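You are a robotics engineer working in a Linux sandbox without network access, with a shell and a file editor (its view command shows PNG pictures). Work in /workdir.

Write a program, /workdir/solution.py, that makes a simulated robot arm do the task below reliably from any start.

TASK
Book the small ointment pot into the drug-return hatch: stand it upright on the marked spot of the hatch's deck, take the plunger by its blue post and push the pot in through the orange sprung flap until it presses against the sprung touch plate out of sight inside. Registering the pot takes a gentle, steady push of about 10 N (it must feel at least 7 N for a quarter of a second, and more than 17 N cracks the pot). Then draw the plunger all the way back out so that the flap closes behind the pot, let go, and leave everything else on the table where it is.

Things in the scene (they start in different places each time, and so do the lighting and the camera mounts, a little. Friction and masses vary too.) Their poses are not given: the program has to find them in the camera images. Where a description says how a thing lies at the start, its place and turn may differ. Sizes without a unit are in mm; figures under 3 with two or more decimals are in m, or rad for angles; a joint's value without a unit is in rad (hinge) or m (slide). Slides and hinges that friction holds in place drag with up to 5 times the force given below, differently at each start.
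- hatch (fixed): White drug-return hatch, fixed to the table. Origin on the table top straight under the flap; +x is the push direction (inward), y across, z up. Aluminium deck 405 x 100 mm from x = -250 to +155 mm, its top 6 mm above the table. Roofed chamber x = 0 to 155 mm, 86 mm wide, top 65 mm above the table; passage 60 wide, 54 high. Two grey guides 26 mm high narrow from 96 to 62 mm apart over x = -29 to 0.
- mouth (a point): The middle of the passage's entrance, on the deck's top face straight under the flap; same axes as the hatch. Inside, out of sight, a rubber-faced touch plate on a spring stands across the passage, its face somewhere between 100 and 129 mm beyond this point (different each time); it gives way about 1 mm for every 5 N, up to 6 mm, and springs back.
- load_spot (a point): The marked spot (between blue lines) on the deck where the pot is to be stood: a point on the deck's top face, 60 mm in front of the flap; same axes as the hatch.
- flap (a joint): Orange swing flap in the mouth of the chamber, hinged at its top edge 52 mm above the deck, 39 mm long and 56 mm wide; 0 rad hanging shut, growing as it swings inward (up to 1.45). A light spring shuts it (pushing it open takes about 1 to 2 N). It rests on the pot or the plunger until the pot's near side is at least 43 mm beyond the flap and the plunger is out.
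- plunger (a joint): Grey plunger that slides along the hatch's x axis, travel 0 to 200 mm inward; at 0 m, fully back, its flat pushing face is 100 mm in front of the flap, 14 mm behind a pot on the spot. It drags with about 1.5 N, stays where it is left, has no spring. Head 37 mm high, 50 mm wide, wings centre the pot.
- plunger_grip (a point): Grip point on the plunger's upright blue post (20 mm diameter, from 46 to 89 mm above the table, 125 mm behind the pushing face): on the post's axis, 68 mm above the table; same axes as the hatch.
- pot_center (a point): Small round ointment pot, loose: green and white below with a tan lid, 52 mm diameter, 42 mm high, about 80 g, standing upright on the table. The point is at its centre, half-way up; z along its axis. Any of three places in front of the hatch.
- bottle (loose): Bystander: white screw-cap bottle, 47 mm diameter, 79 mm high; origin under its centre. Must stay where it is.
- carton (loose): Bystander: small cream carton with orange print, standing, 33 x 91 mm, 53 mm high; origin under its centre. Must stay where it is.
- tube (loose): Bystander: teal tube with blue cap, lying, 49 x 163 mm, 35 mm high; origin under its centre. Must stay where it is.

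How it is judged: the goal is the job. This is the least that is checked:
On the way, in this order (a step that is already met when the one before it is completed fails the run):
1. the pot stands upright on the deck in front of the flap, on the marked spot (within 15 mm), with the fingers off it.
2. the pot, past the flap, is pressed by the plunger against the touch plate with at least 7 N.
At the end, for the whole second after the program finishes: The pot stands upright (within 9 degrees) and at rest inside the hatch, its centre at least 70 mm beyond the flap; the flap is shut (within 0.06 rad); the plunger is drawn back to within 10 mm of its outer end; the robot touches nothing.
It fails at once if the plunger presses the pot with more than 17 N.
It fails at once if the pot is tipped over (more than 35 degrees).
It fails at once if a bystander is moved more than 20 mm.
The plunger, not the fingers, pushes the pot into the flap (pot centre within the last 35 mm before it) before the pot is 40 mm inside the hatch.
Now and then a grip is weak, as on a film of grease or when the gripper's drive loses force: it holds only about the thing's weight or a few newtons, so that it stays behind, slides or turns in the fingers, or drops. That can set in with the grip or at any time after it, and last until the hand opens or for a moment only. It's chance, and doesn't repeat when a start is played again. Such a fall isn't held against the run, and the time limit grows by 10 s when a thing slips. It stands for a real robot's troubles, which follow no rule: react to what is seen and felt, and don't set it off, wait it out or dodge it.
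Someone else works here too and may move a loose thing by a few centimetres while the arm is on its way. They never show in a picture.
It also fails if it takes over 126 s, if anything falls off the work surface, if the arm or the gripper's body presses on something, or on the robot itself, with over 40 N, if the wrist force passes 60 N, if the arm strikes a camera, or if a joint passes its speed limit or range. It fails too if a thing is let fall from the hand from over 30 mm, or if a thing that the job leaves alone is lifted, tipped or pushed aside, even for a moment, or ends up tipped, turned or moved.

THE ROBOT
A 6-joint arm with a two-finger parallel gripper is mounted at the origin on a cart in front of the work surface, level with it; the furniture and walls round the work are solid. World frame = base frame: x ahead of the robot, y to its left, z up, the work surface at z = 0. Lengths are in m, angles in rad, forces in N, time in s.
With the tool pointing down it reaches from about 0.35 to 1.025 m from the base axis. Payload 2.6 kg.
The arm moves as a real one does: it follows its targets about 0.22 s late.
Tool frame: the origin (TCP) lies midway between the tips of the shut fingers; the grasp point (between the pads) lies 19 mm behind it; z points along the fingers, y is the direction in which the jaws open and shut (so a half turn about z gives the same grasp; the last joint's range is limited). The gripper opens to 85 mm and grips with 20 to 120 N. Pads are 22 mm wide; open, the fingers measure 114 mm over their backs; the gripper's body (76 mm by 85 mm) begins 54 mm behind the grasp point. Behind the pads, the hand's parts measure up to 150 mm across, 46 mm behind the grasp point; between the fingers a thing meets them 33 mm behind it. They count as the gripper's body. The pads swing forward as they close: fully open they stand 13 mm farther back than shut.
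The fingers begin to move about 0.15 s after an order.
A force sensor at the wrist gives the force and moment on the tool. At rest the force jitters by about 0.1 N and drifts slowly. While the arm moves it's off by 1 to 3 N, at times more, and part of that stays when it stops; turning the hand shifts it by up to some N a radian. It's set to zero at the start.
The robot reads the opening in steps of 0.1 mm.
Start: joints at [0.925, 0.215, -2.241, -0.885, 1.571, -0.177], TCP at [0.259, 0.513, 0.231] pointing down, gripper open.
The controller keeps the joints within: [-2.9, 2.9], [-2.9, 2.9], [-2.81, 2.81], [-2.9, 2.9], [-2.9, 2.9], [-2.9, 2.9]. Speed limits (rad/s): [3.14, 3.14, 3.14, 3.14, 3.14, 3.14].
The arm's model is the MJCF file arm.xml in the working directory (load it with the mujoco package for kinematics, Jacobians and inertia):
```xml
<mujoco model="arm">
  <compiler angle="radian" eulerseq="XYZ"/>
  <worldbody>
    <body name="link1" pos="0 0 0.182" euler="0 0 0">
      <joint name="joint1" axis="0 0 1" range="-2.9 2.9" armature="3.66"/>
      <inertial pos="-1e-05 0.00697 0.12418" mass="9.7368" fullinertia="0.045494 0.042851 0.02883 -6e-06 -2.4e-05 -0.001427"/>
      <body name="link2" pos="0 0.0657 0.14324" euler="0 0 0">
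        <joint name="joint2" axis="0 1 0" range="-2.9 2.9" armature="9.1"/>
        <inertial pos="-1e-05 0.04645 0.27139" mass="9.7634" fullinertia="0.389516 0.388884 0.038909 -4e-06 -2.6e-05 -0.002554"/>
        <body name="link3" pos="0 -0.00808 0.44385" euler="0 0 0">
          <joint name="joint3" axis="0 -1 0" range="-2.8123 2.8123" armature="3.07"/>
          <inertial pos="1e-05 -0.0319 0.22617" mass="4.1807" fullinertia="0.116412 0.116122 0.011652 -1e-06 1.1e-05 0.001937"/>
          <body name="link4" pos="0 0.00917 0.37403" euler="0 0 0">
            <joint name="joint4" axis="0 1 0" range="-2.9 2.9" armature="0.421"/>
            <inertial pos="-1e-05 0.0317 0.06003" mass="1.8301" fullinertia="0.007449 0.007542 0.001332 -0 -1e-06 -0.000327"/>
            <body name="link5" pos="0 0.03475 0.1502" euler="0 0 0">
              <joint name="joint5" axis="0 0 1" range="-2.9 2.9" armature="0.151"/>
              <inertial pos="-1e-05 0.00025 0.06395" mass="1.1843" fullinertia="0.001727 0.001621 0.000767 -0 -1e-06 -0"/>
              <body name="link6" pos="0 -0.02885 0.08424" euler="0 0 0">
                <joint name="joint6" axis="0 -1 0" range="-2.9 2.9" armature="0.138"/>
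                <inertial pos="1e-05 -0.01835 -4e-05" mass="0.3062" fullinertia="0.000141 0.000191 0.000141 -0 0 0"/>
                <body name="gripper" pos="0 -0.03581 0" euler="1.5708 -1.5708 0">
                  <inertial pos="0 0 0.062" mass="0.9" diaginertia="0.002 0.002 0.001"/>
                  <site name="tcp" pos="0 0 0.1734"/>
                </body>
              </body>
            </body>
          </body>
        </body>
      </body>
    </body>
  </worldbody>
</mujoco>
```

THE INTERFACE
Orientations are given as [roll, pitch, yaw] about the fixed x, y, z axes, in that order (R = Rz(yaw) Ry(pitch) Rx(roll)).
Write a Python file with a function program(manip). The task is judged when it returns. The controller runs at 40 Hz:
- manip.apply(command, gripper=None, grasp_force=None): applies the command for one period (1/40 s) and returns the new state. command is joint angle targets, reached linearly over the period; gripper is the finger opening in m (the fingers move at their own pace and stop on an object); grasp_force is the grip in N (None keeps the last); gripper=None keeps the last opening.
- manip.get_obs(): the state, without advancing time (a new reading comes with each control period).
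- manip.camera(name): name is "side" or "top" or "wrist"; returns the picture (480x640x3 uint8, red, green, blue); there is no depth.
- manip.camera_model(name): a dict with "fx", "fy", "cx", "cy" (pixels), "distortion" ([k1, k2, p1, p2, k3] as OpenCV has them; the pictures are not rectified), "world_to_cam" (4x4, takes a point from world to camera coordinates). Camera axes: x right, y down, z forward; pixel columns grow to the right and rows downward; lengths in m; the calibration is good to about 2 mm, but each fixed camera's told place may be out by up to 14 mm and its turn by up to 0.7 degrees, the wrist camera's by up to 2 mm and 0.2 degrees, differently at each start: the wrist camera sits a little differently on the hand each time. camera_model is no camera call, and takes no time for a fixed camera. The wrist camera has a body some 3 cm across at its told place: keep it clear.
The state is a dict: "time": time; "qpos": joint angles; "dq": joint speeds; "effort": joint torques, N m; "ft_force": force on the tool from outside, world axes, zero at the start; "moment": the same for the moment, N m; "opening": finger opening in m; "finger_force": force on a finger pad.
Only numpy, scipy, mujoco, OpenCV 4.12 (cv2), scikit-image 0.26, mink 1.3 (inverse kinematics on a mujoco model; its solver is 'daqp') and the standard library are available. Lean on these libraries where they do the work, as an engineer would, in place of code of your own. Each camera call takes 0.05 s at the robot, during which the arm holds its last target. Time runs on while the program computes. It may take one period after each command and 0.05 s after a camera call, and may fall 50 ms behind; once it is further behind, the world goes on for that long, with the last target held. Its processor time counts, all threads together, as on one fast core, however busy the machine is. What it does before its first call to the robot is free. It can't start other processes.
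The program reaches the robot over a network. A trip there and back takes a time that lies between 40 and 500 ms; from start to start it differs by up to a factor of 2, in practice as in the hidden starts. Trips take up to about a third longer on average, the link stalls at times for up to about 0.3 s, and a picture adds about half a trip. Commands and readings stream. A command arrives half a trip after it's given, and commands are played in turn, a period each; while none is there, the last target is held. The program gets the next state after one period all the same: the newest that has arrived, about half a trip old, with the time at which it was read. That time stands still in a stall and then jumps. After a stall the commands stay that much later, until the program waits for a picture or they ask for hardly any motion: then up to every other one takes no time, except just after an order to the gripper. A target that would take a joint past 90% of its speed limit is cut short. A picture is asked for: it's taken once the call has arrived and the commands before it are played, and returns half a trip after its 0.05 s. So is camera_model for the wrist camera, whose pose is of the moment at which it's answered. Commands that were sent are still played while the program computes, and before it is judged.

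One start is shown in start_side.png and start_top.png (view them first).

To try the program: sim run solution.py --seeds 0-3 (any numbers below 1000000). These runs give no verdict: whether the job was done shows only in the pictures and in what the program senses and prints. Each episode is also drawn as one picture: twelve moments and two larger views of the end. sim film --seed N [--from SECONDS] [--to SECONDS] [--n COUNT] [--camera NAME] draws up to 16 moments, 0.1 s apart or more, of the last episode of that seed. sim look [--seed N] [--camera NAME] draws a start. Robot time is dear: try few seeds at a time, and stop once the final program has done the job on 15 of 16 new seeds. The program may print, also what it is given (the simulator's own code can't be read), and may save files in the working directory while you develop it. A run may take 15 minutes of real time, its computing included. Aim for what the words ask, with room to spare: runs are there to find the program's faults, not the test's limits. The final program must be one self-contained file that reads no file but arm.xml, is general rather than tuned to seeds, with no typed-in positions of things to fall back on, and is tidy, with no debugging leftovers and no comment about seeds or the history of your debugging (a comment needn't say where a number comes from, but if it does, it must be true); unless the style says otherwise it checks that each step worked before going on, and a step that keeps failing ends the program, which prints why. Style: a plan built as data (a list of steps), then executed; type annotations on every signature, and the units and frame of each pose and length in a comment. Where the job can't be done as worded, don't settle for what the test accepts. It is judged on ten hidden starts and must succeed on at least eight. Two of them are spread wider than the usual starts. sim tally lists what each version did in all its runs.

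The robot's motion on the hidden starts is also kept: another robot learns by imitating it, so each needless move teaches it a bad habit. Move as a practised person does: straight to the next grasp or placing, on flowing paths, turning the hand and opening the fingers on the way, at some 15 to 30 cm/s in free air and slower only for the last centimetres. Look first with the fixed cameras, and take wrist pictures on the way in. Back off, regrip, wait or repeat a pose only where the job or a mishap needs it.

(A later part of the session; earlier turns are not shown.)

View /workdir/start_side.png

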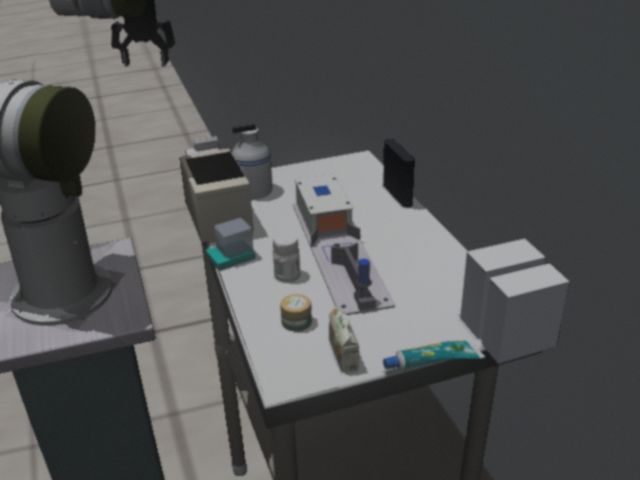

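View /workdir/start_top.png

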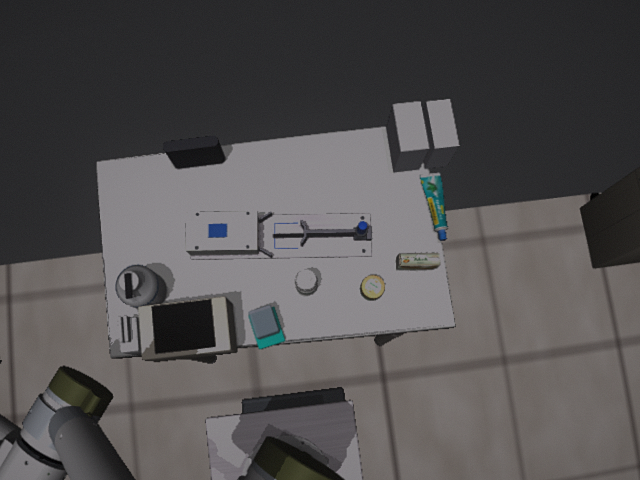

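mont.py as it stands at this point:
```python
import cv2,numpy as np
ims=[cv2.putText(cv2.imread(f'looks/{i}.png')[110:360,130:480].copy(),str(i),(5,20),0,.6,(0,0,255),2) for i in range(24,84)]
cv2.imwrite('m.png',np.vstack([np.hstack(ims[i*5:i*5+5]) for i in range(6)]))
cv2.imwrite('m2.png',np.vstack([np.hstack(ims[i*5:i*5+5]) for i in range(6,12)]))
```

```bash
cd /workdir; cat > solution.py <<'E'
"""Book the ointment pot into the drug-return hatch.

Units are m, rad, N and s unless a comment says otherwise.
World frame: the robot's base, z up from the table top.
Hatch frame: origin on the table under the flap, x inward, z up.
Tool frame: origin at the TCP, z along the fingers, y along the jaws' travel.
A hand pose is [x, y, z, yaw] in the world: the TCP's place, fingers pointing down, and the
heading of the tool's x axis (the side that carries the wrist camera).
"""
from __future__ import annotations

from dataclasses import dataclass
from typing import Any, Callable

import cv2
import mink
import mujoco
import numpy as np
from scipy import ndimage, optimize
from scipy.spatial.transform import Rotation

Array = np.ndarray
Leg = tuple[Array, float]  # hand pose to reach (world; m, rad) and the speed on the way (m/s)

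# The hatch (m, hatch frame).
DECK_Z = 0.006
DECK_BOX = (-0.250, 0.155, 0.050)        # x from, x to, half width
SPOT_X = -0.060
MARK_HALF = (0.026, 0.029)               # blue lines: x and y from the spot
LABEL_X, ROOF_Z = 0.085, 0.065           # centre of the blue label on the roof
POST_X = -0.225                          # the post's axis with the plunger fully back
POST_RADIUS, POST_Z = 0.010, (0.046, 0.089)
PLATE_TRAVEL = (0.148, 0.177)            # range of plunger travel at which the pot meets the plate
HATCH_PARTS = (                          # x from, x to, half width, height
    (0.0, 0.155, 0.043, 0.065),          # chamber
    (-0.029, 0.0, 0.052, 0.032),         # guides
    (-0.106, -0.088, 0.027, 0.043),      # plunger's head
    (-0.240, -0.106, 0.008, 0.043),      # plunger's rod
    (-0.237, -0.213, 0.012, 0.089))      # post

# The loose things (m; heights above what they stand on).
POT_RADIUS, LID_Z = 0.026, (0.029, 0.042)
BOTTLE_RADIUS, BOTTLE_HEIGHT = 0.0235, 0.079
CARTON_HEIGHT = 0.053

# Heights of the TCP (m, world).
POT_GRASP_Z = 0.008                      # above what the pot stands on
POST_GRASP_Z = 0.051
HOVER_Z = 0.115                          # fingers and a held pot pass over everything near the hatch
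POST_LOOK_Z = 0.125

# Finger openings (m) and grips (N).
OPEN_FOR_POT, OPEN_OFF_POT, OPEN_FOR_POST = 0.070, 0.062, 0.042
POT_GRIP, POST_GRIP = 25.0, 40.0

# Motion.
DT = 1 / 40                              # s, control period
FAST, NEAR, PUSH, SLOW = 0.27, 0.16, 0.11, 0.06   # m/s
TURN_RATE = 1.5                          # rad/s
BLEND = 16                               # periods over which starts, stops and corners are rounded
SETTLE = 0.35                            # s for the lagging arm to come to rest
MIN_REACH = 0.37                         # m from the base axis, kept while travelling

PRESS_FORCE = 10.5                       # N on the pot, over and above the plunger's drag
MAX_FAILURES = 4                         # of any one step


class StepFailed(Exception):
    """A step did not have its effect; the message says why."""


# ---------------------------------------------------------------------------- geometry

def rot2(angle: float) -> Array:
    """Planar rotation by an angle in rad."""
    return np.array([[np.cos(angle), -np.sin(angle)], [np.sin(angle), np.cos(angle)]])


@dataclass(frozen=True)
class Frame:
    """A frame on the table top."""
    origin: Array  # m, world xy
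    yaw: float     # rad, world heading of its x axis

    def to_world(self, xy: Any) -> Array:
        return self.origin + np.asarray(xy) @ rot2(self.yaw).T

    def to_local(self, xy: Any) -> Array:
        return (np.asarray(xy) - self.origin) @ rot2(self.yaw)

    def pose(self, x: float, y: float, z: float) -> Array:
        """Hand pose at a point of this frame (m), with the jaws across the frame's x axis."""
        return np.array([*self.to_world([x, y]), z, self.yaw])

    def pinned(self, x: float, world_xy: Array) -> Frame:
        """This frame, shifted so that the point x (m) on its axis lies at world_xy (m)."""
        return Frame(world_xy - rot2(self.yaw) @ [x, 0.0], self.yaw)


# ---------------------------------------------------------------------------- vision

class View:
    """A picture with its calibration, and colour maps that depend little on the lighting."""

    def __init__(self, image: Array, model: dict[str, Any]) -> None:
        self.matrix = np.array([[model["fx"], 0, model["cx"]], [0, model["fy"], model["cy"]], [0, 0, 1]])
        self.distortion = np.asarray(model["distortion"], float)
        self.world_to_cam = np.asarray(model["world_to_cam"], float)
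        self.eye = np.linalg.inv(self.world_to_cam)[:3, 3]  # m, world
        logs = cv2.log(cv2.GaussianBlur(image.astype(np.float32), (0, 0), 0.7) + 12.0)
        sample = logs[::8, ::8].reshape(-1, 3)
        level = sample.sum(axis=1)
        white = np.median(sample[level >= np.percentile(level, 75)], axis=0)
        red, green, blue = (plane - w for plane, w in zip(cv2.split(logs), white))
        self.light = (red + green + blue) / 3
        self.blue = blue - np.maximum(red, green)
        self.warm = red - blue
        self.green = green - (red + blue) / 2

    def on_plane(self, pixels: Array, z: float) -> Array:
        """World xy (m) at which the pixels' rays meet the level plane at height z (m)."""
        flat = cv2.undistortPoints(np.asarray(pixels, float).reshape(-1, 1, 2), self.matrix, self.distortion)
        rays = cv2.convertPointsToHomogeneous(flat)[:, 0] @ self.world_to_cam[:3, :3]
        return self.eye[:2] + rays[:, :2] * (z - self.eye[2]) / rays[:, 2:]

    def pixels(self, points: Array) -> Array:
        """Pixels at which world points (m) show."""
        in_cam = np.reshape(points, (-1, 3)) @ self.world_to_cam[:3, :3].T + self.world_to_cam[:3, 3]
        return cv2.projectPoints(in_cam, np.zeros(3), np.zeros(3), self.matrix, self.distortion)[0][:, 0]

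    def plan(self, layer: Array, frame: Frame, z: float, half: float, cell: float) -> tuple[Array, Array]:
        """A map seen from straight above on the plane at height z, out to `half` round the frame's
        origin, in cells of size `cell` (all m); and the matrix from (column, row, 1) to world xy."""
        n = int(half / cell)
        to_world = np.c_[rot2(frame.yaw) * cell, frame.to_world([-n * cell, -n * cell])]
        to_cam = self.world_to_cam[:3] @ np.vstack([to_world, [0, 0, z], [0, 0, 1]])
        maps = cv2.initUndistortRectifyMap(self.matrix, self.distortion, np.linalg.inv(to_cam), np.eye(3),
                                           (2 * n + 1, 2 * n + 1), cv2.CV_32FC1)
        return cv2.remap(layer, *maps, cv2.INTER_LINEAR), to_world


def offsets(half: float, cell: float) -> tuple[Array, Array]:
    """x and y (m) of the cells of a square kernel, from its middle."""
    ticks = np.arange(-int(half / cell), int(half / cell) + 1, dtype=np.float32) * cell
    return np.meshgrid(ticks, ticks)


def best_match(score: Array, to_world: Array) -> tuple[Array, float]:
    """World xy (m) and value of a score map's peak."""
    _, value, _, cell = cv2.minMaxLoc(score)
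    return to_world @ [*cell, 1], value


def find_hatch(view: View) -> Frame:
    """The hatch's frame from its blue roof label and blue post, seen from above."""
    blue = cv2.GaussianBlur(view.blue, (0, 0), 1.0)
    _, _, stats, centres = cv2.connectedComponentsWithStats((blue > 0.4 * blue.max()).astype(np.uint8))
    blobs = [i for i in np.argsort(-stats[:, cv2.CC_STAT_AREA])[1:] if stats[i, cv2.CC_STAT_AREA] > 25]
    for i, big in enumerate(blobs):
        label = view.on_plane(centres[big], ROOF_Z)[0]
        for small in blobs[i + 1:]:
            post = view.on_plane(centres[small], np.mean(POST_Z))[0]
            if abs(np.linalg.norm(label - post) - (LABEL_X - POST_X)) < 0.015:
                along = label - post
                return Frame(post, np.arctan2(along[1], along[0])).pinned((LABEL_X + POST_X) / 2, (label + post) / 2)
    raise StepFailed("the hatch's blue label and post are not in the picture")


def find_lid(view: View, near: Array, reach: float, base_z: float) -> Array:
    """World xy (m) of the tan ring of the lid of a pot with its foot at height base_z (m),
    within about `reach` (m) of `near` (m, world xy)."""
    cell = 0.002
    warm, to_world = view.plan(np.clip(view.warm, 0, 0.6), Frame(near, 0.0), base_z + LID_Z[1], reach + 0.04, cell)
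    x, y = offsets(0.036, cell)
    radius = np.hypot(x, y)
    ring, around = (radius > 0.019) & (radius < 0.025), (radius > 0.030) & (radius < 0.036)
    sector = np.floor(np.arctan2(y, x) / (np.pi / 3)) % 6
    contrasts = []
    for k in range(6):
        inner, outer = ring & (sector == k), around & (sector == k)
        contrasts.append(cv2.filter2D(warm, -1, inner / inner.sum() - outer / outer.sum(), borderType=cv2.BORDER_CONSTANT))
    xy, score = best_match(np.sort(contrasts, axis=0)[1:4].mean(axis=0), to_world)
    if score < 0.15:
        raise StepFailed("no upright pot is in sight")
    return xy


def outline(view: View, layer: Array, xy: Array, heights: tuple[float, float], radius: float) -> Array:
    """Pixels on the convex outline of the patch that stands out in a colour map within an
    upright cylinder (world xy, lowest and highest z, radius; m)."""
    angles = np.linspace(0, 2 * np.pi, 16, endpoint=False)
    rims = [[xy[0] + radius * np.cos(a), xy[1] + radius * np.sin(a), z] for a in angles for z in heights]
    region = np.zeros(layer.shape, np.uint8)
    cv2.fillConvexPoly(region, cv2.convexHull(view.pixels(np.array(rims)).astype(np.int32)), 1)
    peak = np.percentile(layer[region > 0], 97) if region.any() else 0.0
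    if peak < 0.2:
        raise StepFailed("nothing of the right colour is where it was expected")
    mask = cv2.morphologyEx(region * (layer > 0.5 * peak), cv2.MORPH_OPEN, np.ones((3, 3), np.uint8))
    contours, _ = cv2.findContours(mask, cv2.RETR_EXTERNAL, cv2.CHAIN_APPROX_NONE)
    if not contours:
        raise StepFailed("nothing of the right colour is where it was expected")
    largest = max(map(cv2.contourArea, contours))
    points = np.vstack([c for c in contours if cv2.contourArea(c) >= 0.1 * largest])
    hull = cv2.convexHull(points)
    points = points[::2, 0].astype(float)
    on_hull = np.array([cv2.pointPolygonTest(hull, tuple(p), True) < 1.5 for p in points])
    in_picture = np.all((points > 1) & (points < np.array(layer.shape[::-1]) - 2), axis=1)
    return points[on_hull & in_picture]


def fit_cylinder(view: View, edge: Array, radius: float, heights: tuple[float, float], xy: Array,
                 free_height: bool = False) -> Array:
    """Fit an upright cylinder (radius, lowest and highest z; m, world) to outline pixels.
    Returns its axis' world xy and how much higher than told it is (m)."""
    if len(edge) < 15:
        raise StepFailed("too little of the outline shows")
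    low, high = (view.on_plane(edge, z) for z in heights)
    ray = high - low

    def misfit(p: Array) -> Array:
        start = low + ray * (p[2] / (heights[1] - heights[0]) if free_height else 0.0)
        share = np.clip(np.sum((p[:2] - start) * ray, axis=1) / np.sum(ray * ray, axis=1), 0, 1)
        return np.linalg.norm(start + share[:, None] * ray - p[:2], axis=1) - radius

    fit = np.array([*xy, 0.0])
    for scale in (0.003, 0.0007):
        fit = optimize.least_squares(misfit, fit, loss="cauchy", f_scale=scale, x_scale=0.001).x
    if np.mean(np.abs(misfit(fit)) < 0.0015) < 0.5:
        raise StepFailed("the outline has the wrong shape")
    return fit


def locate_pot(view: View, near: Array, reach: float, base_z: float, free_height: bool = False) -> Array:
    """Centre of the pot's foot (m, world xyz) from a wrist picture; arguments as for find_lid."""
    xy = find_lid(view, near, reach, base_z)
    lid = (base_z + LID_Z[0], base_z + LID_Z[1])
    edge = outline(view, view.warm, xy, lid, POT_RADIUS + 0.008)
    return fit_cylinder(view, edge, POT_RADIUS, lid, xy, free_height) + [0, 0, base_z]


def locate_post(view: View, hatch: Frame, x: float) -> Array:
    """World xy (m) of the post's axis, sought along the hatch's axis near x (m, hatch frame)."""
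    cell, reach = 0.002, 0.06
    blue, to_world = view.plan(view.blue, Frame(hatch.to_world([x, 0]), hatch.yaw), np.mean(POST_Z), reach, cell)
    xy, _ = best_match(cv2.GaussianBlur(blue, (0, 0), 0.007 / cell), to_world)
    edge = outline(view, view.blue, xy, POST_Z, POST_RADIUS + 0.012)
    return fit_cylinder(view, edge, POST_RADIUS, POST_Z, xy)[:2]


def locate_spot(view: View, hatch: Frame) -> Array:
    """World xy (m) of the spot, from the blue lines at its two sides and its front."""
    cell = 0.0007
    blue, to_world = view.plan(view.blue, Frame(hatch.to_world([SPOT_X, 0]), hatch.yaw), DECK_Z, 0.075, cell)
    lines = np.minimum(cv2.morphologyEx(blue, cv2.MORPH_TOPHAT, np.ones((9, 9), np.uint8)), 0.5)
    x, y = offsets(0.031, cell)
    front = (np.abs(x - MARK_HALF[0]) < cell) & (np.abs(y) < MARK_HALF[1]) & (np.abs(y) > 0.006)
    sides = [(np.abs(y - side * MARK_HALF[1]) < cell) & (x > 0.008) & (x < MARK_HALF[0]) for side in (-1, 1)]
    scores = [cv2.filter2D(lines, -1, part / part.sum()) for part in (front, *sides)]
    xy, score = best_match(np.minimum(scores[0], (scores[1] + scores[2]) / 2) + sum(scores) / 3, to_world)
    if score < 0.25:
        raise StepFailed("the spot's blue lines are not in sight")
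    return xy


def find_coloured_things(view: View, pot: Array) -> Array:
    """Points on the carton, the tube and the like round the pot (world xy), as rows of x, y, height (m)."""
    green, to_world = view.plan(view.green * (view.light > -1.6), Frame(pot, 0.0), 0.035, 0.13, 0.002)
    mask = cv2.morphologyEx((green > 0.05).astype(np.uint8), cv2.MORPH_OPEN, np.ones((3, 3), np.uint8))
    rows, columns = np.nonzero(mask)
    xy = np.c_[columns, rows, np.ones(len(rows))] @ to_world.T
    xy = xy[np.linalg.norm(xy - pot, axis=1) > POT_RADIUS + 0.014]
    return np.c_[xy, np.full(len(xy), CARTON_HEIGHT)]


def find_bottle(view: View, pot: Array, hatch: Frame) -> Array:
    """Points on the rim of the bottle, the roundest outline near the pot (world xy), as rows of
    x, y, height (m); none if it stands well away."""
    cell = 0.002
    light, to_world = view.plan(view.light, Frame(pot, 0.0), BOTTLE_HEIGHT - 0.015, 0.17, cell)
    gx, gy = cv2.Scharr(light, -1, 1, 0, scale=1 / 32), cv2.Scharr(light, -1, 0, 1, scale=1 / 32)
    strength = gx * gx + gy * gy + 0.012 ** 2
    x, y = offsets(0.028, cell)
    ring, angle = np.abs(np.hypot(x, y) - 0.022) < 0.003, np.arctan2(y, x)
    # Doubled angles make an edge count alike whether it goes from light to dark or the other way.
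    score = (cv2.filter2D((gx * gx - gy * gy) / strength, -1, ring * np.cos(2 * angle) / ring.sum())
             + cv2.filter2D(2 * gx * gy / strength, -1, ring * np.sin(2 * angle) / ring.sum()))
    rows, columns = np.indices(score.shape)
    places = np.stack([columns, rows, np.ones_like(rows)], axis=-1) @ to_world.T
    score[(np.linalg.norm(places - pot, axis=-1) < 0.045) | on_deck(hatch, places)] = 0
    xy, roundness = best_match(score, to_world)
    angles = np.linspace(0, 2 * np.pi, 24 if roundness > 0.4 else 0)
    return np.c_[xy + BOTTLE_RADIUS * np.c_[np.cos(angles), np.sin(angles)], np.full(len(angles), BOTTLE_HEIGHT)]


def on_deck(hatch: Frame, xy: Array) -> Array:
    """Whether world points (m) lie over the hatch's deck."""
    local = hatch.to_local(xy)
    return (local[..., 0] > DECK_BOX[0]) & (local[..., 0] < DECK_BOX[1]) & (np.abs(local[..., 1]) < DECK_BOX[2])


def hatch_points(hatch: Frame) -> Array:
    """Points along the sides of the hatch's raised parts, as rows of world x, y, height (m)."""
    return np.array([[*hatch.to_world([x, side * half]), height] for x0, x1, half, height in HATCH_PARTS
                     for x in np.arange(x0, x1 + 0.001, 0.006) for side in (-1, 1)])


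def choose_yaw(pot: Array, obstacles: Array, wanted: float) -> float:
    """The hand's yaw (rad) nearest to `wanted` that leaves the open fingers room round the pot
    (m, world xy) among obstacle points (rows of world x, y, height; m)."""
    bearing = np.arctan2(pot[1], pot[0])
    yaws = wanted + np.radians(np.arange(-180, 181, 5))
    yaws = yaws[(yaws > bearing - 1.0) & (yaws < bearing + 2.45)]  # the last joint stays in range
    # The hand is wider higher up, so tall things need more room (m, along the jaws).
    half_span = OPEN_FOR_POT / 2 + np.interp(obstacles[:, 2], [0.035, 0.060], [0.015, 0.033])

    def cost(yaw: float) -> float:
        local = np.abs(Frame(pot, yaw).to_local(obstacles[:, :2]))
        gaps = np.hypot(np.maximum(local[:, 0] - 0.015, 0), np.maximum(local[:, 1] - half_span, 0))
        return 0.004 * abs(yaw - wanted) - min(gaps.min(), 0.025) + 0.0002 * np.sum(gaps == 0)

    return min(yaws, key=cost)


# ---------------------------------------------------------------------------- the robot

class Robot:
    """Cartesian motion, gripping and wrist pictures on top of the joint interface."""

    def __init__(self, manip: Any) -> None:
        model = mujoco.MjModel.from_xml_path("arm.xml")
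        self.commanded, self.measured = mink.Configuration(model), mink.Configuration(model)
        self.task = mink.FrameTask("tcp", "site", position_cost=1.0, orientation_cost=1.0)
        self.manip = manip
        self.wrist_model = manip.camera_model("wrist")
        self.state = manip.get_obs()
        self.tool_to_cam = self.wrist_model["world_to_cam"] @ self.tool()
        self.commanded.update(self.state["qpos"])
        self.target = self.pose()  # hand pose last ordered (world; m, rad)

    def tool(self) -> Array:
        """The measured tool frame as a 4x4 matrix (m, world)."""
        self.measured.update(self.state["qpos"])
        return self.measured.get_transform_frame_to_world("tcp", "site").as_matrix()

    def pose(self) -> Array:
        """The measured hand pose (world; m, rad)."""
        tool = self.tool()
        return np.array([*tool[:3, 3], np.arctan2(tool[1, 0], tool[0, 0])])

    def send(self, pose: Array, opening: float | None = None, grip: float | None = None) -> None:
        """Order a hand pose (world; m, rad) for one period, and an opening (m) and grip (N) if given."""
        rotation = mink.SO3.from_matrix(Rotation.from_euler("xyz", [np.pi, 0, pose[3]]).as_matrix())
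        self.task.set_target(mink.SE3.from_rotation_and_translation(rotation, pose[:3]))
        for _ in range(2):
            velocity = mink.solve_ik(self.commanded, [self.task], DT, "daqp", damping=1e-9)
            self.commanded.integrate_inplace(velocity, DT)
        self.target = np.array(pose)
        self.state = self.manip.apply(self.commanded.q, gripper=opening, grasp_force=grip)

    def path(self, legs: list[Leg]) -> Array:
        """One hand pose a period along the legs, with the start, the corners and the stop rounded."""
        poses = [self.target]
        for pose, speed in legs:
            change = pose - poses[-1]
            duration = max(np.linalg.norm(change[:3]) / speed, abs(change[3]) / TURN_RATE, DT)
            poses.extend(np.linspace(poses[-1], pose, round(duration / DT) + 1)[1:])
        window = np.hanning(BLEND + 1)
        padded = np.pad(poses, ((BLEND // 2 - 2, BLEND // 2 - 1), (0, 0)), mode="edge")
        return ndimage.convolve1d(padded, window / window.sum(), axis=0, mode="nearest")

    def glide(self, legs: list[Leg], opening: float | None = None, watch: Callable[[], None] | None = None) -> None:
        """Flow through the legs, setting the opening (m) on the way; `watch` runs every period."""
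        for pose in self.path(legs):
            self.send(pose, opening)
            opening = None
            if watch:
                watch()

    def hold(self, duration: float, watch: Callable[[], None] | None = None) -> None:
        """Keep the target for a time (s)."""
        for _ in range(round(duration / DT)):
            self.send(self.target)
            if watch:
                watch()

    def wait_for(self, done: Callable[[], bool], limit: float) -> bool:
        """Keep the target until `done`, for at most `limit` (s)."""
        for _ in range(round(limit / DT)):
            if done():
                return True
            self.send(self.target)
        return done()

    def close_on(self, width: float, grip: float) -> None:
        """Close with a grip (N) on a thing of a known width (m)."""
        self.send(self.target, 0.0, grip)
        self.wait_for(lambda: self.state["opening"] < width - 0.008
                      or (self.state["opening"] < width + 0.003 and self.state["finger_force"] > 0.4 * grip), 1.8)
        if abs(self.state["opening"] - width) > 0.006:
            raise StepFailed(f"the fingers stopped at {self.state['opening'] * 1000:.0f} mm, not {width * 1000:.0f} mm")

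    def release(self, opening: float) -> None:
        """Open to `opening` (m) and wait until the fingers have left what they held."""
        loose = min(self.state["opening"] + 0.002, opening - 0.002)
        self.send(self.target, opening)
        if not self.wait_for(lambda: self.state["opening"] > loose, 2.0):
            raise StepFailed("the fingers did not open")

    def fixed_view(self, name: str) -> View:
        return View(self.manip.camera(name), self.manip.camera_model(name))

    def wrist_view(self) -> View:
        """A wrist picture, taken as the arm comes to rest."""
        self.hold(SETTLE)
        image = self.manip.camera("wrist")
        self.state = self.manip.get_obs()
        return View(image, {**self.wrist_model, "world_to_cam": self.tool_to_cam @ np.linalg.inv(self.tool())})

E
cp solution.py part1.py
cat > t6.py <<'E'
import solution as S, cv2, numpy as np, glob, pickle, time
from solution import *
m=pickle.load(open(sorted(glob.glob('data/cap*'))[0],'rb'))['top_m']
bm=S.best_match; sc=[]
def spy(a,b):
    r=bm(a,b); c=cv2.minMaxLoc(a)[3]; a2=cv2.circle(a.copy(),c,20,0,-1); sc.append((round(r[1],2),round(float(a2.max()),2))); return r
S.best_match=spy
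o=[]
for i in range(8,84):
    im=cv2.imread(f'looks/{i}.png')[...,::-1].copy(); sc.clear(); t=time.time()
    v=View(im,m); h=find_hatch(v); pot=find_lid(v,h.to_world([-.15,.1]),.36,0)
    ob=np.vstack([find_coloured_things(v,pot),find_bottle(v,pot,h),hatch_points(h)]); yaw=choose_yaw(pot,ob,h.yaw)
    print(i,h.origin.round(3),round(np.degrees(h.yaw)),pot.round(3),sc,round(np.degrees(yaw)),round(time.time()-t,3))
    f,A=v.plan(im,Frame(pot,0),.04,.14,.0012); Ai=cv2.invertAffineTransform(A); f=f.copy()
    for p in ob: cv2.circle(f,tuple((Ai@[*p[:2],1]).astype(int).tolist()),1 if p[2]!=.053 else 0,(255,0,0),-1)
    cv2.polylines(f,[np.array([Ai@[*Frame(pot,yaw).to_world(c),1] for c in[(-.012,-.068),(.012,-.068),(.012,.068),(-.012,.068)]]).astype(np.int32)],True,(0,0,255))
    o.append(cv2.putText(f,str(i),(3,15),0,.5,(255,0,0),1))
o+=[o[0]*0]*4
cv2.imwrite('m.png',np.vstack([np.hstack(o[i*8:i*8+8]) for i in range(5)])[...,::-1])
cv2.imwrite('m2.png',np.vstack([np.hstack(o[i*8:i*8+8]) for i in range(5,10)])[...,::-1])
for f in sorted(glob.glob('data/ex*')):
    d=pickle.load(open(f,'rb')); v=View(d['top'],d['top_m']); h=find_hatch(v); pot=find_lid(v,h.to_world([-.15,.1]),.36,0)
    W=[View(p[0],p[1]) for p in d['pics']]; sc.clear(); t=time.time()
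    print(pot,locate_pot(W[0],pot,.07,0),locate_pot(W[0],pot,.07,0,True),h.to_local(locate_spot(W[1],h)),h.to_local(locate_spot(W[2],h)),h.to_local(locate_post(W[2],h,POST_X)),sc,time.time()-t)
E
python t6.py
```

View /workdir/m.png

View /workdir/m2.png

```text
8 [0.573 0.102] 102 [ 0.357 -0.369] [(0.45, 0.11), (0.42, 0.39)] 92 0.121
9 [ 0.626 -0.034] 92 [ 0.446 -0.069] [(0.4, 0.12), (0.51, 0.47)] 92 0.093
10 [0.564 0.117] 92 [ 0.404 -0.265] [(0.42, 0.1), (0.42, 0.37)] 92 0.093
11 [ 0.539 -0.034] 82 [ 0.397 -0.013] [(0.47, 0.22), (0.53, 0.46)] 47 0.089
12 [0.549 0.057] 85 [ 0.471 -0.247] [(0.42, 0.21), (0.54, 0.41)] 90 0.087
13 [ 0.628 -0.024] 89 [ 0.443 -0.151] [(0.42, 0.09), (0.62, 0.45)] 89 0.085
14 [0.595 0.175] 98 [ 0.47  -0.219] [(0.48, 0.15), (0.46, 0.44)] 108 0.09
15 [ 0.562 -0.005] 81 [ 0.356 -0.254] [(0.25, 0.11), (0.48, 0.46)] 86 0.085
16 [ 0.561 -0.058] 87 [ 0.388 -0.265] [(0.45, 0.25), (0.5, 0.34)] 87 0.083
17 [ 0.622 -0.04 ] 92 [ 0.514 -0.075] [(0.42, 0.09), (0.43, 0.4)] 47 0.085
18 [0.609 0.072] 81 [ 0.327 -0.379] [(0.46, 0.12), (0.39, 0.37)] 81 0.082
19 [ 0.572 -0.013] 84 [ 0.45  -0.041] [(0.4, 0.1), (0.48, 0.47)] 54 0.083
20 [0.588 0.14 ] 98 [ 0.455 -0.065] [(0.47, 0.18), (0.63, 0.59)] 98 0.098
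21 [0.589 0.053] 85 [ 0.383 -0.127] [(0.4, 0.1), (0.57, 0.43)] 85 0.083
22 [0.611 0.086] 92 [ 0.475 -0.055] [(0.45, 0.12), (0.44, 0.39)] 92 0.091
23 [0.585 0.036] 88 [0.449 0.031] [(0.47, 0.1), (0.57, 0.4)] 73 0.086
24 [ 0.615 -0.008] 89 [ 0.499 -0.165] [(0.25, 0.11), (0.48, 0.38)] 89 0.087
25 [0.514 0.019] 94 [ 0.47  -0.305] [(0.35, 0.09), (0.61, 0.41)] 4 0.082
26 [0.625 0.135] 93 [ 0.449 -0.096] [(0.43, 0.1), (0.43, 0.4)] 93 0.087
27 [0.553 0.162] 90 [ 0.469 -0.137] [(0.46, 0.21), (0.59, 0.43)] 90 0.105
28 [0.591 0.185] 88 [ 0.497 -0.191] [(0.41, 0.1), (0.53, 0.49)] 88 0.092
29 [0.557 0.169] 86 [ 0.408 -0.289] [(0.48, 0.11), (0.41, 0.39)] 86 0.103
30 [0.554 0.043] 92 [ 0.383 -0.246] [(0.46, 0.12), (0.43, 0.4)] 92 0.101
31 [0.615 0.109] 95 [ 0.498 -0.243] [(0.4, 0.1), (0.62, 0.54)] 110 0.1
32 [0.591 0.176] 92 [ 0.447 -0.21 ] [(0.35, 0.11), (0.54, 0.39)] 102 0.109
33 [0.578 0.095] 82 [ 0.317 -0.263] [(0.41, 0.1), (0.41, 0.4)] 82 0.103
34 [0.543 0.052] 96 [ 0.422 -0.3  ] [(0.37, 0.1), (0.42, 0.32)] 31 0.107
35 [0.591 0.083] 101 [ 0.402 -0.145] [(0.37, 0.09), (0.45, 0.41)] 116 0.102
36 [0.604 0.132] 88 [ 0.473 -0.122] [(0.42, 0.13), (0.63, 0.41)] 83 0.098
37 [0.52  0.028] 95 [ 0.492 -0.302] [(0.47, 0.15), (0.41, 0.39)] 50 0.106
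38 [0.598 0.129] 89 [ 0.404 -0.296] [(0.44, 0.06), (0.59, 0.37)] 89 0.097
39 [0.597 0.108] 84 [ 0.512 -0.277] [(0.51, 0.1), (0.69, 0.46)] 84 0.093
40 [ 0.603 -0.005] 77 [ 0.435 -0.115] [(0.43, 0.12), (0.63, 0.42)] 77 0.105
41 [0.599 0.075] 97 [ 0.332 -0.278] [(0.43, 0.09), (0.47, 0.43)] -13 0.102
42 [ 0.576 -0.018] 91 [ 0.311 -0.331] [(0.35, 0.11), (0.38, 0.36)] 91 0.096
43 [0.584 0.123] 101 [ 0.343 -0.33 ] [(0.42, 0.17), (0.44, 0.41)] 96 0.096
44 [0.6   0.038] 98 [ 0.478 -0.128] [(0.46, 0.1), (0.62, 0.61)] 98 0.101
45 [0.564 0.001] 98 [ 0.386 -0.123] [(0.47, 0.1), (0.62, 0.56)] 98 0.098
46 [0.607 0.077] 94 [ 0.438 -0.342] [(0.46, 0.11), (0.57, 0.4)] 94 0.099
47 [0.559 0.047] 81 [ 0.479 -0.311] [(0.46, 0.18), (0.38, 0.38)] 81 0.093
48 [0.577 0.019] 98 [ 0.476 -0.252] [(0.49, 0.1), (0.47, 0.41)] 108 0.102
49 [ 0.59  -0.053] 92 [ 0.436 -0.269] [(0.43, 0.11), (0.66, 0.45)] 92 0.104
50 [ 0.631 -0.029] 99 [ 0.359 -0.361] [(0.47, 0.1), (0.46, 0.41)] 94 0.103
51 [0.598 0.046] 91 [ 0.406 -0.273] [(0.47, 0.1), (0.59, 0.38)] 101 0.107
52 [0.596 0.198] 86 [ 0.446 -0.106] [(0.44, 0.13), (0.48, 0.46)] 61 0.101
53 [ 0.627 -0.072] 90 [ 0.489 -0.212] [(0.48, 0.13), (0.61, 0.44)] 90 0.103
54 [0.557 0.188] 96 [0.445 0.068] [(0.35, 0.15), (0.45, 0.42)] 126 0.088
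55 [0.565 0.078] 94 [ 0.443 -0.167] [(0.45, 0.1), (0.45, 0.44)] 94 0.099
56 [0.545 0.058] 100 [ 0.514 -0.248] [(0.47, 0.09), (0.44, 0.4)] 110 0.096
57 [ 0.602 -0.048] 85 [ 0.452 -0.26 ] [(0.48, 0.11), (0.52, 0.41)] 85 0.094
58 [0.527 0.221] 92 [ 0.436 -0.136] [(0.39, 0.1), (0.63, 0.42)] 92 0.1
59 [0.474 0.054] 96 [ 0.36  -0.299] [(0.45, 0.15), (0.4, 0.39)] 31 0.094
60 [0.622 0.01 ] 94 [ 0.398 -0.33 ] [(0.47, 0.11), (0.66, 0.64)] 94 0.091
61 [0.584 0.164] 95 [ 0.522 -0.344] [(0.43, 0.11), (0.55, 0.41)] 95 0.095
62 [ 0.601 -0.023] 85 [ 0.414 -0.17 ] [(0.45, 0.1), (0.69, 0.45)] 85 0.091
63 [0.568 0.113] 92 [ 0.402 -0.14 ] [(0.4, 0.1), (0.46, 0.45)] 92 0.091
64 [0.585 0.099] 83 [ 0.478 -0.288] [(0.36, 0.11), (0.52, 0.46)] 83 0.093
65 [0.526 0.162] 90 [ 0.409 -0.282] [(0.46, 0.21), (0.48, 0.31)] 90 0.083
66 [0.585 0.042] 92 [ 0.354 -0.331] [(0.45, 0.1), (0.4, 0.36)] 92 0.089
67 [ 0.497 -0.061] 80 [ 0.385 -0.371] [(0.46, 0.14), (0.42, 0.38)] 95 0.092
68 [0.472 0.008] 92 [ 0.311 -0.251] [(0.4, 0.11), (0.64, 0.58)] 97 0.083
69 [0.586 0.162] 95 [ 0.377 -0.181] [(0.39, 0.08), (0.5, 0.48)] 95 0.088
70 [0.542 0.114] 105 [ 0.473 -0.231] [(0.33, 0.08), (0.57, 0.42)] 105 0.09
71 [0.627 0.06 ] 91 [ 0.449 -0.084] [(0.32, 0.09), (0.54, 0.45)] 91 0.09
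72 [0.595 0.022] 90 [ 0.429 -0.186] [(0.4, 0.08), (0.71, 0.43)] 90 0.085
73 [ 0.532 -0.006] 103 [ 0.396 -0.069] [(0.45, 0.1), (0.45, 0.43)] 103 0.09
74 [0.591 0.172] 92 [ 0.378 -0.274] [(0.48, 0.18), (0.48, 0.41)] 102 0.09
75 [ 0.488 -0.048] 99 [ 0.353 -0.227] [(0.42, 0.23), (0.51, 0.46)] 99 0.093
76 [0.645 0.035] 95 [ 0.354 -0.359] [(0.47, 0.1), (0.68, 0.53)] 95 0.098
77 [ 0.597 -0.009] 89 [ 0.423 -0.279] [(0.48, 0.1), (0.64, 0.6)] 89 0.168
78 [0.554 0.175] 97 [0.412 0.033] [(0.31, 0.07), (0.45, 0.44)] 97 0.104
79 [0.586 0.156] 82 [ 0.389 -0.202] [(0.38, 0.05), (0.57, 0.42)] 82 0.095
80 [0.56  0.039] 96 [ 0.401 -0.13 ] [(0.48, 0.1), (0.56, 0.46)] 96 0.092
81 [0.618 0.005] 91 [ 0.497 -0.079] [(0.4, 0.1), (0.37, 0.36)] 16 0.092
82 [0.565 0.13 ] 104 [ 0.415 -0.288] [(0.36, 0.12), (0.43, 0.39)] 89 0.089
83 [ 0.602 -0.046] 89 [ 0.441 -0.258] [(0.38, 0.1), (0.49, 0.43)] 89 0.09
[ 0.4929619  -0.01350397] [ 0.48578216 -0.01485879  0.        ] [ 0.48466174 -0.01666846 -0.00865192] [-0.0621  0.0084] [-0.0614  0.0084] [-0.22915326  0.00716716] [(0.41, 0.01), (0.41, 0.01), (0.73, 0.25), (0.75, 0.26), (0.54, 0.09)] 0.10759091377258301
[ 0.47275707 -0.31461973] [ 0.48366944 -0.33609325  0.        ] [ 0.48425915 -0.33909885 -0.00936016] [-0.0796 -0.0077] [-0.0796 -0.0077] [-0.24759477 -0.0074144 ] [(0.4, 0.12), (0.4, 0.12), (0.68, 0.25), (0.72, 0.24), (0.57, 0.12)] 0.10011744499206543
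[ 0.34363324 -0.27645525] [ 0.35034487 -0.2908768   0.        ] [ 0.3499497  -0.29354859 -0.0102782 ] [-0.0677  0.0126] [-0.0677  0.0119] [-0.23488862  0.01329391] [(0.43, 0.06), (0.43, 0.06), (0.7, 0.23), (0.71, 0.25), (0.58, 0.12)] 0.10321187973022461
```

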